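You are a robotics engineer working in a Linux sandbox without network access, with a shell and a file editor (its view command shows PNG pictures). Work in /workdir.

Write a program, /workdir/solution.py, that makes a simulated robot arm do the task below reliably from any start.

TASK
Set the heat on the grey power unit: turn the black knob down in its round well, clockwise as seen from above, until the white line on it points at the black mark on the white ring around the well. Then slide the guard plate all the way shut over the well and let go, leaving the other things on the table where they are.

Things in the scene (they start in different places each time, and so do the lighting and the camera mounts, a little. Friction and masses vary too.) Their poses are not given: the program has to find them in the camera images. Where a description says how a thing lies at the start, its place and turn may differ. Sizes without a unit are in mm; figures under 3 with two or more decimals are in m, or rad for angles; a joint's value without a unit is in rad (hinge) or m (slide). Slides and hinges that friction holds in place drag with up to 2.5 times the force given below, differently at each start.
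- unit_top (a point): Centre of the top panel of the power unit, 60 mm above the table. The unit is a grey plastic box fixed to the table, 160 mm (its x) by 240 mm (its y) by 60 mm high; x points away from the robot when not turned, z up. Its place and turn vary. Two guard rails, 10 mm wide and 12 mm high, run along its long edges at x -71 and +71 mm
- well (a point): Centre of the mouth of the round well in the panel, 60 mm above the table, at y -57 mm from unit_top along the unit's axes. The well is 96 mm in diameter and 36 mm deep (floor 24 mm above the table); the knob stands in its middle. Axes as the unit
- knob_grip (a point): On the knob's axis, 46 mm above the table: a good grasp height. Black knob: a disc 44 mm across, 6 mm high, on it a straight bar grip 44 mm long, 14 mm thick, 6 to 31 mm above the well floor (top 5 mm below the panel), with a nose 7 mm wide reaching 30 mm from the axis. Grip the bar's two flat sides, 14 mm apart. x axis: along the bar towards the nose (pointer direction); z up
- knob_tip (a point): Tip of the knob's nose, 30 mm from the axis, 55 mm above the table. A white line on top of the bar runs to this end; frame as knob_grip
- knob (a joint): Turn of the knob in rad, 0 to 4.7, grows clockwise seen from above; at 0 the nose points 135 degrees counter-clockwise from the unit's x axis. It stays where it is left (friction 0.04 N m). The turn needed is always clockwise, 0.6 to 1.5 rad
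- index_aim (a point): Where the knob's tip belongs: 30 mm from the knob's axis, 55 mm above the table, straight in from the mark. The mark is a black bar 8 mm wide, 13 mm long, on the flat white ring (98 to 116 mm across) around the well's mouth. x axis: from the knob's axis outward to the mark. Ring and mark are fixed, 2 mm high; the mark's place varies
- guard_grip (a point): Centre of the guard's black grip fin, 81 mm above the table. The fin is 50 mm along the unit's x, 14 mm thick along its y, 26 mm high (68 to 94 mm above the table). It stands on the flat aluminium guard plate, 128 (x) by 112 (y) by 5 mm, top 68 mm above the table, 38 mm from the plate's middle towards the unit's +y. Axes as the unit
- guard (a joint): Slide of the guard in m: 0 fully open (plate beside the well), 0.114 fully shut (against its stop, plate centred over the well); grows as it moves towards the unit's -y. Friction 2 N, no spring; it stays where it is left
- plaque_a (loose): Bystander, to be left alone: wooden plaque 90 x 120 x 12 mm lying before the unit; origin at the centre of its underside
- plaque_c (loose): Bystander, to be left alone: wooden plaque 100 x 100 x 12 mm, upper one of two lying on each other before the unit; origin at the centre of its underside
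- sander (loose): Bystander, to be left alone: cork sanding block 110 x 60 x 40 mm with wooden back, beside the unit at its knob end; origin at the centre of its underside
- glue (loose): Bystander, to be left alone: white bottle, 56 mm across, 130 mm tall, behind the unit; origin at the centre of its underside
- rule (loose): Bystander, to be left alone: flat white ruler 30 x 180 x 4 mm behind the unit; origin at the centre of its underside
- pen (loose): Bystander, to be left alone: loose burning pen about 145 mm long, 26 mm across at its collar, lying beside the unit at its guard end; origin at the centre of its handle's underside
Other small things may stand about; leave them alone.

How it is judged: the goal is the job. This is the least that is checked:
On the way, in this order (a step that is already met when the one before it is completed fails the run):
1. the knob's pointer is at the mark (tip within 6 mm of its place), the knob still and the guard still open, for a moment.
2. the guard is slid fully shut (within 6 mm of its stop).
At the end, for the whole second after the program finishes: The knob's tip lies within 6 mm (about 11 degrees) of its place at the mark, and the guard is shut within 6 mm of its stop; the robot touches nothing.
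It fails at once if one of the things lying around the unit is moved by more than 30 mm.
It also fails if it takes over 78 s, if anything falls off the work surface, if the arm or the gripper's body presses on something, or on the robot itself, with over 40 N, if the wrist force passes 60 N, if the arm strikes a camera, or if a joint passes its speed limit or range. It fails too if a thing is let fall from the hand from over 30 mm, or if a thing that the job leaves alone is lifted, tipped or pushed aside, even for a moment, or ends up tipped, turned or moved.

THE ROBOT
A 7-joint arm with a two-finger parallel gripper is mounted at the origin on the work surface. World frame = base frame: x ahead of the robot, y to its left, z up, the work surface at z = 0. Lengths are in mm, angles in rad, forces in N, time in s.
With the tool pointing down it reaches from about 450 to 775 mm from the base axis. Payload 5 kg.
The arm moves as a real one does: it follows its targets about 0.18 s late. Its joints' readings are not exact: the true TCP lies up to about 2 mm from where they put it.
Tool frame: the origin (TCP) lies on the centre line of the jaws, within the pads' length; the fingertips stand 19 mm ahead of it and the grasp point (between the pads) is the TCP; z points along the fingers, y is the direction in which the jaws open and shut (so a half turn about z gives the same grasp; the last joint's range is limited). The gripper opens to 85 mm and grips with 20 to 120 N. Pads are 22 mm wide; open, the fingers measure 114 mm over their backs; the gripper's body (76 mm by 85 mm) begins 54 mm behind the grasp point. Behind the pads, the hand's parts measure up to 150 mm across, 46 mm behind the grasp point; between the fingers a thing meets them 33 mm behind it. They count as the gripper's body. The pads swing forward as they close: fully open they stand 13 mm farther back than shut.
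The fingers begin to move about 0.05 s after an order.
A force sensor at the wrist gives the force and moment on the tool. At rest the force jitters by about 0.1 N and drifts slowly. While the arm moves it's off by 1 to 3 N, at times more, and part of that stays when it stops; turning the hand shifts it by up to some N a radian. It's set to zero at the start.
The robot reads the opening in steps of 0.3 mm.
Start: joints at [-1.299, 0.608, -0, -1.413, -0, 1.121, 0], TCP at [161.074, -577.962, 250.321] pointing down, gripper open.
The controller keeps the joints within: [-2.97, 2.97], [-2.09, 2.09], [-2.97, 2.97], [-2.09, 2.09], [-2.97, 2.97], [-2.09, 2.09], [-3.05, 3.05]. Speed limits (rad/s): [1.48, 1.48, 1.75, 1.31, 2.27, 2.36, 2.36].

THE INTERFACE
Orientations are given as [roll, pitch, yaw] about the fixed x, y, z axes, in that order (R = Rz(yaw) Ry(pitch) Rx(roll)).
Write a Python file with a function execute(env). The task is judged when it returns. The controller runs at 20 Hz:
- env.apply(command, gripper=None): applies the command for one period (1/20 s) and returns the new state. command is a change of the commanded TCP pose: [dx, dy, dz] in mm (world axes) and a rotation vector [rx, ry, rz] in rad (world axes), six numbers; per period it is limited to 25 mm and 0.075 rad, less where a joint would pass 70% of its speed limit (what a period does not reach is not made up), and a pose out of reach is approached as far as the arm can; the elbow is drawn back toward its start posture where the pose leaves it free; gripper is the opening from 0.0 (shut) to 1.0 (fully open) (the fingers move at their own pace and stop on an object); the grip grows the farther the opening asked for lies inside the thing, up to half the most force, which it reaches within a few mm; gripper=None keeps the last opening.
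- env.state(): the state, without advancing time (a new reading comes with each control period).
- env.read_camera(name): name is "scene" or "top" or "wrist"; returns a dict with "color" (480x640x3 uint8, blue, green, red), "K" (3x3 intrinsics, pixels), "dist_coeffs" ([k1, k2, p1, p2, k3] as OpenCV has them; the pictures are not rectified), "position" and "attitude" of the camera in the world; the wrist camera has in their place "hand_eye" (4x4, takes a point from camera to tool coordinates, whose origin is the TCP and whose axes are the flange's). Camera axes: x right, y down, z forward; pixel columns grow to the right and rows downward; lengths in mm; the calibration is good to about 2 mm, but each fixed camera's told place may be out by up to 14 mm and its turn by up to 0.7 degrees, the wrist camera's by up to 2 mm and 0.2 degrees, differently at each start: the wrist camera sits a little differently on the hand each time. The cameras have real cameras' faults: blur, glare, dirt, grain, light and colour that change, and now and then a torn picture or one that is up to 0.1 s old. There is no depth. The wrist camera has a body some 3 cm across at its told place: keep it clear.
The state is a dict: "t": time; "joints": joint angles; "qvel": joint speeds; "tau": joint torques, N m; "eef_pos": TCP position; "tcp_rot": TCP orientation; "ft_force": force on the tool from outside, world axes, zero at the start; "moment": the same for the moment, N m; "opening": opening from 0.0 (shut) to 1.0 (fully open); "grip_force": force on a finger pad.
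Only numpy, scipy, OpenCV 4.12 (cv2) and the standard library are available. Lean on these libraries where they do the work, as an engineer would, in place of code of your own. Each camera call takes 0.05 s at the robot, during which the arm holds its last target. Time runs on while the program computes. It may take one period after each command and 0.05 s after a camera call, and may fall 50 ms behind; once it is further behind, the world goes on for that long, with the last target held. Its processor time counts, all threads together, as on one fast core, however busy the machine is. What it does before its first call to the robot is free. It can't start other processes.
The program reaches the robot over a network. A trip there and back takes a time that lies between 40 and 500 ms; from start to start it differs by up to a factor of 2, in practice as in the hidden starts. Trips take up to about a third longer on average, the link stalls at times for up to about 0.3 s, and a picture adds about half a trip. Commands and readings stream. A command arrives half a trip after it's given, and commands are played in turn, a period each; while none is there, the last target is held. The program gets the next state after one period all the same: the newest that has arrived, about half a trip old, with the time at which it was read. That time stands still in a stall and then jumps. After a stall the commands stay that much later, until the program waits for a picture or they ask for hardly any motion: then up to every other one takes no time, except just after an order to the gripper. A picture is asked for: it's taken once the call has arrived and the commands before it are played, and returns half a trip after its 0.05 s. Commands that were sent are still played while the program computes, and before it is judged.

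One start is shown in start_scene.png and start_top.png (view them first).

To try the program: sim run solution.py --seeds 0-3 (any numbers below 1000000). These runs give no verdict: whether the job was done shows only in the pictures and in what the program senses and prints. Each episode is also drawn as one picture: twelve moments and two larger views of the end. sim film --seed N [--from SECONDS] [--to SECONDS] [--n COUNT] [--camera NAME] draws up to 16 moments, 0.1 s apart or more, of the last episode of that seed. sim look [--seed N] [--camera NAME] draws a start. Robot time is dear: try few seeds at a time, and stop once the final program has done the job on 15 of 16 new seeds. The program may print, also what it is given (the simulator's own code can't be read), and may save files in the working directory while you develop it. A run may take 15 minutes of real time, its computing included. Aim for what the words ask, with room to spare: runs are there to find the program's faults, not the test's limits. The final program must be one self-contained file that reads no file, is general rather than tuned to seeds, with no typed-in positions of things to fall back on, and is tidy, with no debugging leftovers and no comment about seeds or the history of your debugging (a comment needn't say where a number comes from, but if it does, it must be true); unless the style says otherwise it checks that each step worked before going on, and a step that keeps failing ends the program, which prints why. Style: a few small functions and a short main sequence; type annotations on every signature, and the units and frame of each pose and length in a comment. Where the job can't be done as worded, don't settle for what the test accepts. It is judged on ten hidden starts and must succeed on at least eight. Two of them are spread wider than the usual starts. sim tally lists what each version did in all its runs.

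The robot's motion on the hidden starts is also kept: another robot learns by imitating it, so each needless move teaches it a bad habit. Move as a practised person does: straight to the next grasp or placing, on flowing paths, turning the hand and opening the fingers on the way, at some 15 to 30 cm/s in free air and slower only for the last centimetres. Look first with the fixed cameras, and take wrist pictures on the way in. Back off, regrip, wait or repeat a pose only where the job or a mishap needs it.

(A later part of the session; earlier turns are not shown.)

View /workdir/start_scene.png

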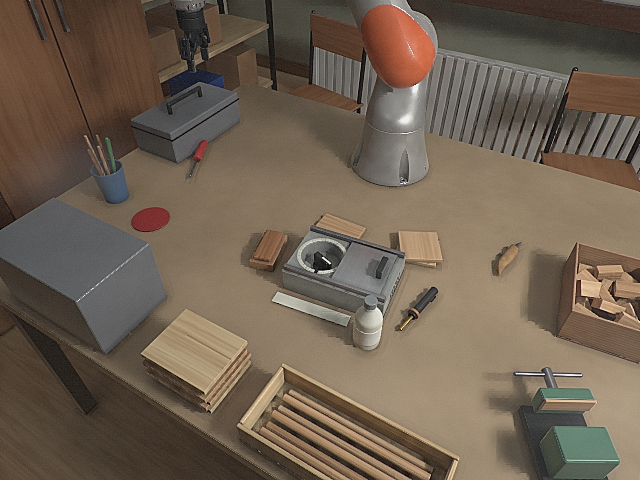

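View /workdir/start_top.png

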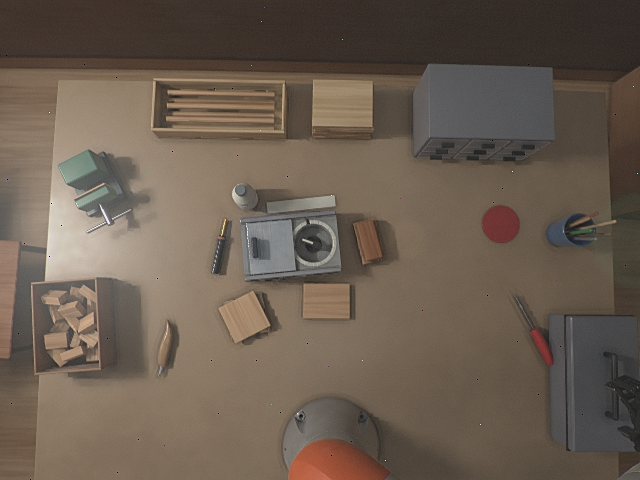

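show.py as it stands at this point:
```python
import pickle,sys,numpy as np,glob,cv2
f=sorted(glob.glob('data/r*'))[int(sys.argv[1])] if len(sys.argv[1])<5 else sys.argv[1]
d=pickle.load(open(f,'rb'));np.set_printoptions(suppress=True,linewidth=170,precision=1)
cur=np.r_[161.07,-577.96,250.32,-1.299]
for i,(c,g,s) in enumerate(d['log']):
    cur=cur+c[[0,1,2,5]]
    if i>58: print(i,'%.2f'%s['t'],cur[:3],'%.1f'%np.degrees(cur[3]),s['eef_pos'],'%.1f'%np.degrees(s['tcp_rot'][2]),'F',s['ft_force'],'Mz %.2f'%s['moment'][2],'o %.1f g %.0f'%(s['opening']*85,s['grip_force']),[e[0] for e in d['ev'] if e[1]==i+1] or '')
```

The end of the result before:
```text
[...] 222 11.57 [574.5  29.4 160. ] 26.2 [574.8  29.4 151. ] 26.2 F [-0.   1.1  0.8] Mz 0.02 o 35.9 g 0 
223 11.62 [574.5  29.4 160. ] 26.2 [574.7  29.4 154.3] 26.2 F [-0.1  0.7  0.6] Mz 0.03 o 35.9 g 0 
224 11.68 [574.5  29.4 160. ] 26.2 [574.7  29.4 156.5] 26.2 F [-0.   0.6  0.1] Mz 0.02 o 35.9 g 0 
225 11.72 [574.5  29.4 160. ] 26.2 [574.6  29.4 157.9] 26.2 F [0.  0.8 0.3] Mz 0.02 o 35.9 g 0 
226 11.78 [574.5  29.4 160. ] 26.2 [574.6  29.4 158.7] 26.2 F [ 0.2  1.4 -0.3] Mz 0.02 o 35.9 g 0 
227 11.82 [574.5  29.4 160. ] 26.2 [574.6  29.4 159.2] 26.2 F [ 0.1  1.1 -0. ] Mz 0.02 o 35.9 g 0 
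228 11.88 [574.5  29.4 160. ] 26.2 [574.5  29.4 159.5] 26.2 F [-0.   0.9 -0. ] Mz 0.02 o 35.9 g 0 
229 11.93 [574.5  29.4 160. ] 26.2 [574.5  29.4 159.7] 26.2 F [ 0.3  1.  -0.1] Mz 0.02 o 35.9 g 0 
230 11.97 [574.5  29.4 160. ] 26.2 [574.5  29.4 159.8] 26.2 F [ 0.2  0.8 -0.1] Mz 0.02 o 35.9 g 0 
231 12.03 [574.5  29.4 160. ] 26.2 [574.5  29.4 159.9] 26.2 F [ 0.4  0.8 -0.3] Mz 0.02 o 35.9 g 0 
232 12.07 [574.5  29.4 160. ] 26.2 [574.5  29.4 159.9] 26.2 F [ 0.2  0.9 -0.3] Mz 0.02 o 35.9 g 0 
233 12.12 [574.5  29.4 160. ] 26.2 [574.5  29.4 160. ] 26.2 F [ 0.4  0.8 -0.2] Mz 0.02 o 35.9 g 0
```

View /workdir/pics/film_10_1.png

```bash
cd /workdir; python3 show.py -2 | sed -n '18,150p' | awk 'NR%2==0'; cat > mont.py <<'E'
import pickle,sys,numpy as np,glob,cv2
fs=sorted(glob.glob('data/r*'))[-int(sys.argv[1]):]
rows=[]
for f in fs:
    d=pickle.load(open(f,'rb'));w=[s[1]['color'] for s in d['shots'] if s[0]=='wrist']
    rows.append(np.hstack([w[0],w[-2],w[-1]]))
m=np.vstack(rows)
if len(fs)>3:
    m=np.hstack([np.vstack(rows[:len(rows)//2]),np.vstack(rows[len(rows)//2:])]); m=cv2.resize(m,None,fx=.5,fy=.5,interpolation=cv2.INTER_AREA)
cv2.imwrite('m.png',m)
E
python3 mont.py 2
```

View /workdir/m.png

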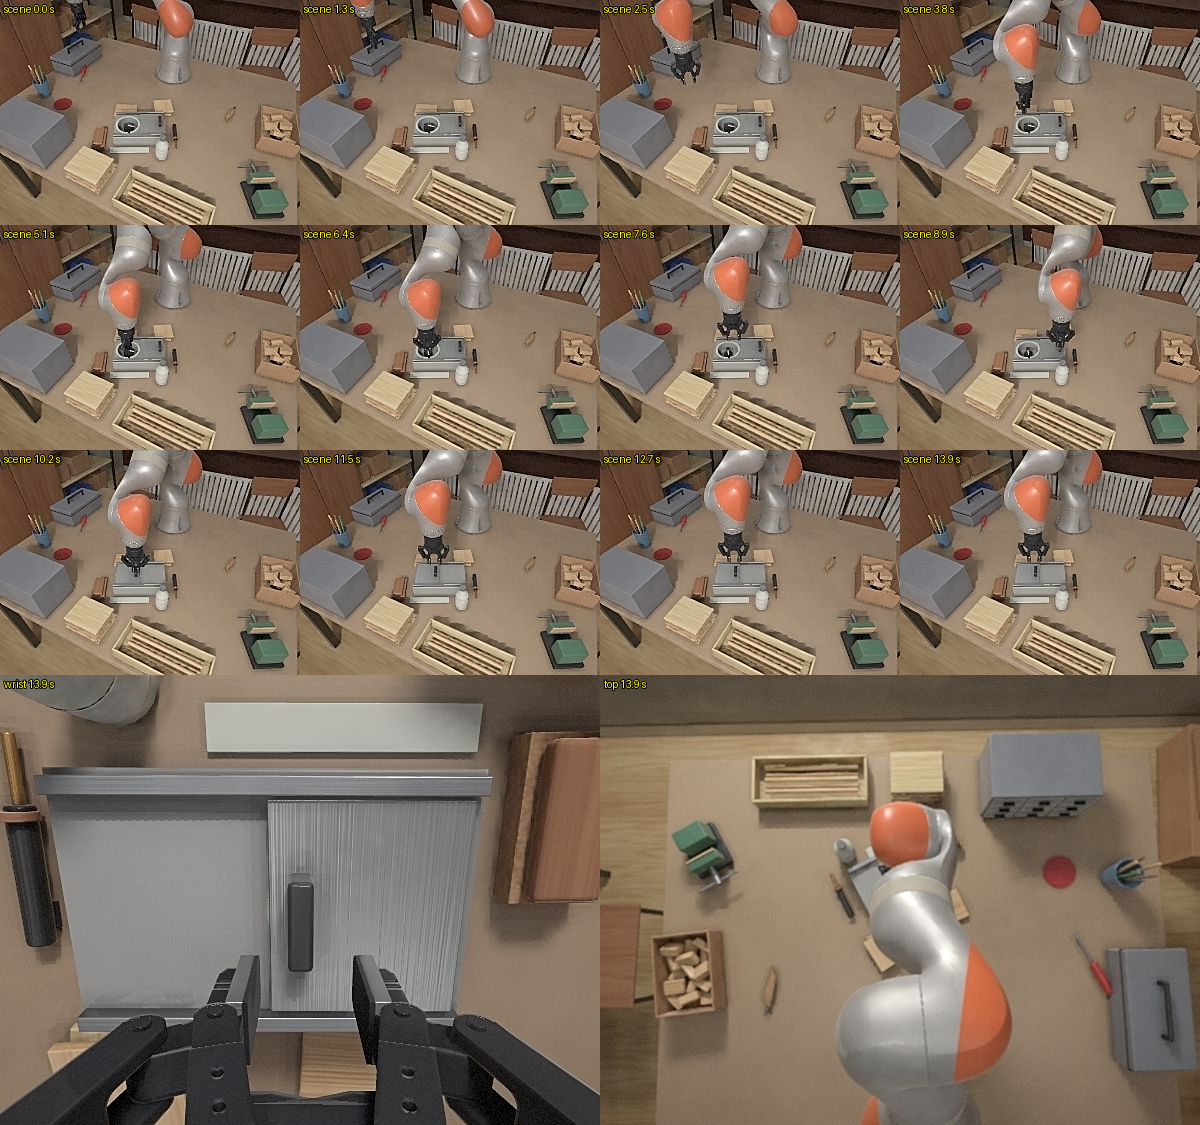

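```text
77 4.22 [492.5 -86.7  56. ] 43.5 [492.5 -86.8  70. ] 43.5 F [-0.7 -1.9 -0.4] Mz 0.01 o 35.9 g 0 ['follow']
79 4.32 [492.5 -86.7  56. ] 43.5 [492.5 -86.7  62.1] 43.5 F [-1.4 -1.  -1.2] Mz 0.02 o 35.9 g 0 
81 4.42 [492.5 -86.7  56. ] 43.5 [492.4 -86.7  58.3] 43.5 F [-1.8 -0.9 -0.8] Mz 0.01 o 34.5 g 0 
83 4.52 [492.5 -86.7  56. ] 43.5 [492.4 -86.7  56.8] 43.5 F [-1.3 -1.3 -0.3] Mz 0.02 o 20.3 g 0 
85 4.62 [492.5 -86.7  56. ] 43.4 [492.6 -86.8  56.6] 43.5 F [-4.7 -2.3 20.2] Mz -0.02 o 12.6 g 56 
87 4.72 [492.5 -86.7  56. ] 41.4 [492.7 -86.8  56.5] 43.5 F [-5.9 -1.9 24.8] Mz -0.02 o 12.6 g 56 
89 4.82 [492.5 -86.7  56. ] 35.7 [492.7 -86.9  56.5] 43.3 F [-6.3 -2.  26.4] Mz 0.09 o 12.6 g 56 
91 4.92 [492.5 -86.7  56. ] 28.0 [492.7 -86.9  56.5] 41.7 F [-6.  -1.7 27.7] Mz 0.09 o 12.6 g 57 
93 5.02 [492.5 -86.7  56. ] 20.3 [492.6 -86.9  56.5] 37.5 F [-5.9 -2.6 28.8] Mz 0.09 o 12.6 g 57 
95 5.12 [492.5 -86.7  56. ] 12.6 [492.6 -86.9  56.4] 31.4 F [-7.  -2.5 29.5] Mz 0.09 o 12.6 g 57 
97 5.22 [492.5 -86.7  56. ] 4.8 [492.6 -86.9  56.4] 24.3 F [-5.1 -3.6 30.4] Mz 0.09 o 12.6 g 57 
99 5.32 [492.5 -86.7  56. ] -2.2 [492.6 -86.9  56.4] 16.8 F [-5.7 -2.9 28.5] Mz 0.08 o 12.6 g 57 
101 5.42 [492.5 -86.7  56. ] -6.9 [492.6 -86.9  56.4] 9.2 F [-6.7 -2.4 28.4] Mz 0.09 o 12.6 g 57 
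103 5.52 [492.5 -86.7  56. ] -8.8 [492.6 -86.9  56.4] 2.1 F [-7.  -3.9 29.3] Mz 0.08 o 12.6 g 57 
105 5.62 [492.5 -86.7  56. ] -8.9 [492.6 -86.9  56.4] -3.3 F [-7.5 -2.6 27.5] Mz 0.08 o 12.6 g 57 ['follow']
107 5.72 [492.5 -86.7  56. ] -8.9 [492.6 -86.9  56.4] -6.6 F [-6.5 -3.6 26.2] Mz 0.07 o 12.6 g 56 
109 5.82 [492.5 -86.7  56. ] -8.9 [492.6 -86.9  56.4] -8.0 F [-7.  -2.6 25.4] Mz 0.07 o 12.6 g 56 
111 5.92 [492.5 -86.7  56. ] -8.9 [492.6 -86.9  56.4] -8.6 F [-6.7 -2.7 25.3] Mz 0.07 o 12.6 g 56 
113 6.02 [492.5 -86.7  56. ] -8.9 [492.6 -87.   56.4] -8.8 F [-3.9 -3.1  4.1] Mz 0.02 o 14.2 g 4 
115 6.29 [492.5 -86.7  56.2] -8.9 [492.5 -86.7  56. ] -8.9 F [-1.1 -0.3 -0.4] Mz 0.01 o 35.9 g 0 
117 6.39 [492.5 -86.7  63.5] -8.9 [492.5 -86.7  56. ] -8.9 F [-1.  -0.2 -0.3] Mz 0.01 o 35.9 g 0 
119 6.49 [492.6 -86.4  84.2] -9.0 [492.4 -86.7  56.7] -8.9 F [-1.5 -0.1 -1.6] Mz 0.00 o 35.9 g 0 
121 6.59 [493.9 -83.8 111.8] -9.3 [492.3 -86.7  62.4] -8.9 F [-1.6 -0.7 -2.8] Mz 0.01 o 35.9 g 0 
123 6.69 [499.4 -72.7 136.5] -10.9 [492.6 -86.3  77.2] -9.0 F [ 0.8 -0.5 -1.4] Mz 0.01 o 35.9 g 0 
125 6.79 [510.1 -51.  150. ] -13.8 [494.2 -84.1  99.2] -9.3 F [-2.  -2.2 -0.8] Mz 0.01 o 35.9 g 0 
127 6.89 [522.2 -26.2 154.5] -17.2 [498.7 -75.9 121.9] -10.5 F [-2.1 -2.6  2.9] Mz 0.01 o 35.9 g 0 
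129 6.99 [534.6  -1.2 153.8] -20.7 [506.8 -59.9 138.8] -12.8 F [-1.2 -1.8  2. ] Mz 0.01 o 35.9 g 0 
131 7.09 [546.4  22.9 146.3] -24.0 [517.3 -38.7 148.2] -15.7 F [-2.2 -0.1  2.2] Mz 0.01 o 35.9 g 0 
133 7.19 [553.2  36.7 126.8] -25.9 [528.9 -15.2 151.1] -18.9 F [-1.5  0.3  2.6] Mz 0.01 o 35.9 g 0 
135 7.29 [554.2  38.8 108. ] -26.2 [540.4   8.  147. ] -22.0 F [-1.4  0.7  1.3] Mz 0.01 o 35.9 g 0 
137 7.39 [554.3  38.9  97.5] -26.2 [548.4  25.1 134.1] -24.3 F [-0.6  2.5  2.6] Mz -0.00 o 35.9 g 0 
139 7.49 [554.3  38.9  94.2] -26.2 [552.1  33.7 118.2] -25.4 F [-0.8  1.7  0.4] Mz 0.01 o 35.9 g 0 
141 7.59 [554.3  38.9  94. ] -26.2 [553.4  37.  105.7] -25.9 F [-0.7  0.4 -1.6] Mz 0.00 o 35.9 g 0 
143 7.69 [554.3  38.9  94. ] -26.2 [553.9  38.2  98.7] -26.1 F [-1.2  0.5 -0.7] Mz 0.01 o 35.9 g 0 
145 7.79 [554.3  38.9  94. ] -26.2 [554.1  38.6  95.7] -26.2 F [-0.7  0.5 -0.6] Mz 0.00 o 34.5 g 0 
147 7.89 [554.3  38.9  94. ] -26.2 [554.2  38.8  94.6] -26.2 F [-0.6  0.1  0. ] Mz 0.01 o 20.3 g 0 
149 7.99 [554.2  38.8  94. ] -26.2 [554.3  38.9  94.4] -26.2 F [-4.8 -0.2 13.3] Mz -0.34 o 12.6 g 56 
151 8.09 [552.4  35.1  94. ] -26.2 [554.3  38.9  94.4] -26.2 F [-5.6  0.2 16.1] Mz -0.33 o 12.6 g 57 
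153 8.19 [547.2  24.4  94. ] -26.2 [554.2  38.7  94.4] -26.2 F [-3.6  5.2 15.8] Mz -0.34 o 12.6 g 57 
155 8.29 [540.2  10.2  94. ] -26.2 [552.8  36.   94.4] -26.2 F [-3.2  5.7 15. ] Mz -0.36 o 12.6 g 56 
157 8.39 [533.1  -4.2  94. ] -26.2 [549.1  28.4  94.4] -26.2 F [-4.4  5.9 16.7] Mz -0.36 o 12.6 g 57 
159 8.49 [526.  -18.5  94. ] -26.2 [543.5  16.8  94.4] -26.2 F [-5.7  6.4 17.7] Mz -0.36 o 12.6 g 57 
161 8.59 [519.1 -32.5  94. ] -26.2 [537.    3.5  94.4] -26.2 F [-5.8  5.9 17.1] Mz -0.35 o 12.6 g 57 
163 8.69 [513.8 -43.3  94. ] -26.2 [530.2 -10.5  94.4] -26.2 F [-6.1  5.5 18.3] Mz -0.34 o 12.6 g 57 
165 8.79 [511.1 -48.8  94. ] -26.2 [523.5 -24.3  94.4] -26.2 F [-4.8  5.3 18.6] Mz -0.32 o 12.6 g 57 
167 8.89 [510.6 -49.9  94. ] -26.2 [517.8 -35.9  94.4] -26.2 F [-5.5  3.5 18.2] Mz -0.31 o 12.6 g 57 ['follow']
169 8.99 [510.3 -50.5  94. ] -26.2 [514.  -43.6  94.4] -26.2 F [-4.3  2.8 18.6] Mz -0.31 o 12.6 g 57 
171 9.09 [510. -51.  94.] -26.2 [512.1 -47.5  94.4] -26.2 F [-3.3  2.8 18.1] Mz -0.30 o 12.6 g 57 
173 9.19 [509.8 -51.5  94. ] -26.2 [511.2 -49.3  94.4] -26.2 F [-2.   2.7 17.7] Mz -0.32 o 12.6 g 57 
175 9.29 [509.5 -52.1  94. ] -26.2 [510.7 -50.3  94.4] -26.2 F [-1.6  3.2 17.6] Mz -0.33 o 12.6 g 57 
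177 9.39 [509.2 -52.6  94. ] -26.2 [510.4 -51.   94.4] -26.2 F [-2.   3.5 17.7] Mz -0.33 o 12.6 g 57 
179 9.49 [509.  -53.2  94. ] -26.2 [510.1 -51.6  94.4] -26.2 F [-1.9  3.2 17.4] Mz -0.33 o 12.6 g 57 
181 9.59 [508.7 -53.7  94. ] -26.2 [509.8 -52.2  94.4] -26.2 F [-1.6  3.1 17.7] Mz -0.33 o 12.6 g 57 
183 9.69 [508.5 -54.2  94. ] -26.2 [509.5 -52.7  94.4] -26.2 F [-1.6  2.9 17.6] Mz -0.34 o 12.6 g 57 
185 9.79 [508.2 -54.8  94. ] -26.2 [509.3 -53.1  94.4] -26.2 F [-0.1  7.6 17. ] Mz -0.34 o 12.6 g 57 
187 9.89 [508.1 -55.   94. ] -26.2 [509.3 -53.3  94.5] -26.2 F [ 2.4 13.2 15.8] Mz -0.34 o 12.6 g 57 
189 9.99 [508.1 -55.   94. ] -26.2 [509.2 -53.4  94.5] -26.2 F [ 6.3 15.1  2.6] Mz -0.09 o 14.2 g 8 
191 10.09 [508.1 -55.   94.2] -26.2 [508.2 -54.7  94. ] -26.2 F [-0.9  0.2  0. ] Mz 0.01 o 28.4 g 0 
193 10.19 [508.1 -55.   99. ] -26.2 [508.1 -55.   94. ] -26.2 F [-0.6  0.6  0.2] Mz 0.01 o 35.9 g 0 
195 10.29 [508.1 -55.  113. ] -26.2 [508.  -55.   94.5] -26.2 F [-0.7 -0.1 -0.6] Mz 0.01 o 35.9 g 0 
197 10.39 [508.1 -55.  131.6] -26.2 [507.9 -55.   98.3] -26.2 F [-1.   0.4 -2.1] Mz 0.01 o 35.9 g 0 
199 10.49 [508.1 -55.  147.6] -26.2 [508.  -55.  108.3] -26.2 F [-0.7 -0.9 -1.4] Mz 0.01 o 35.9 g 0 
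201 10.59 [508.1 -55.  157. ] -26.2 [508.2 -55.  123. ] -26.2 F [-0.8  0.1  0.1] Mz 0.00 o 35.9 g 0 
203 10.69 [508.1 -55.  159.9] -26.2 [508.4 -55.1 138.1] -26.2 F [ 0.2 -0.4  1.7] Mz 0.01 o 35.9 g 0 
205 10.79 [508.1 -55.  160. ] -26.2 [508.4 -55.  149.5] -26.2 F [-2.3 -1.3  1.3] Mz 0.00 o 35.9 g 0 
207 10.89 [508.1 -55.  160. ] -26.2 [508.3 -55.1 155.8] -26.2 F [-0.6 -0.4  0.6] Mz 0.01 o 35.9 g 0
```

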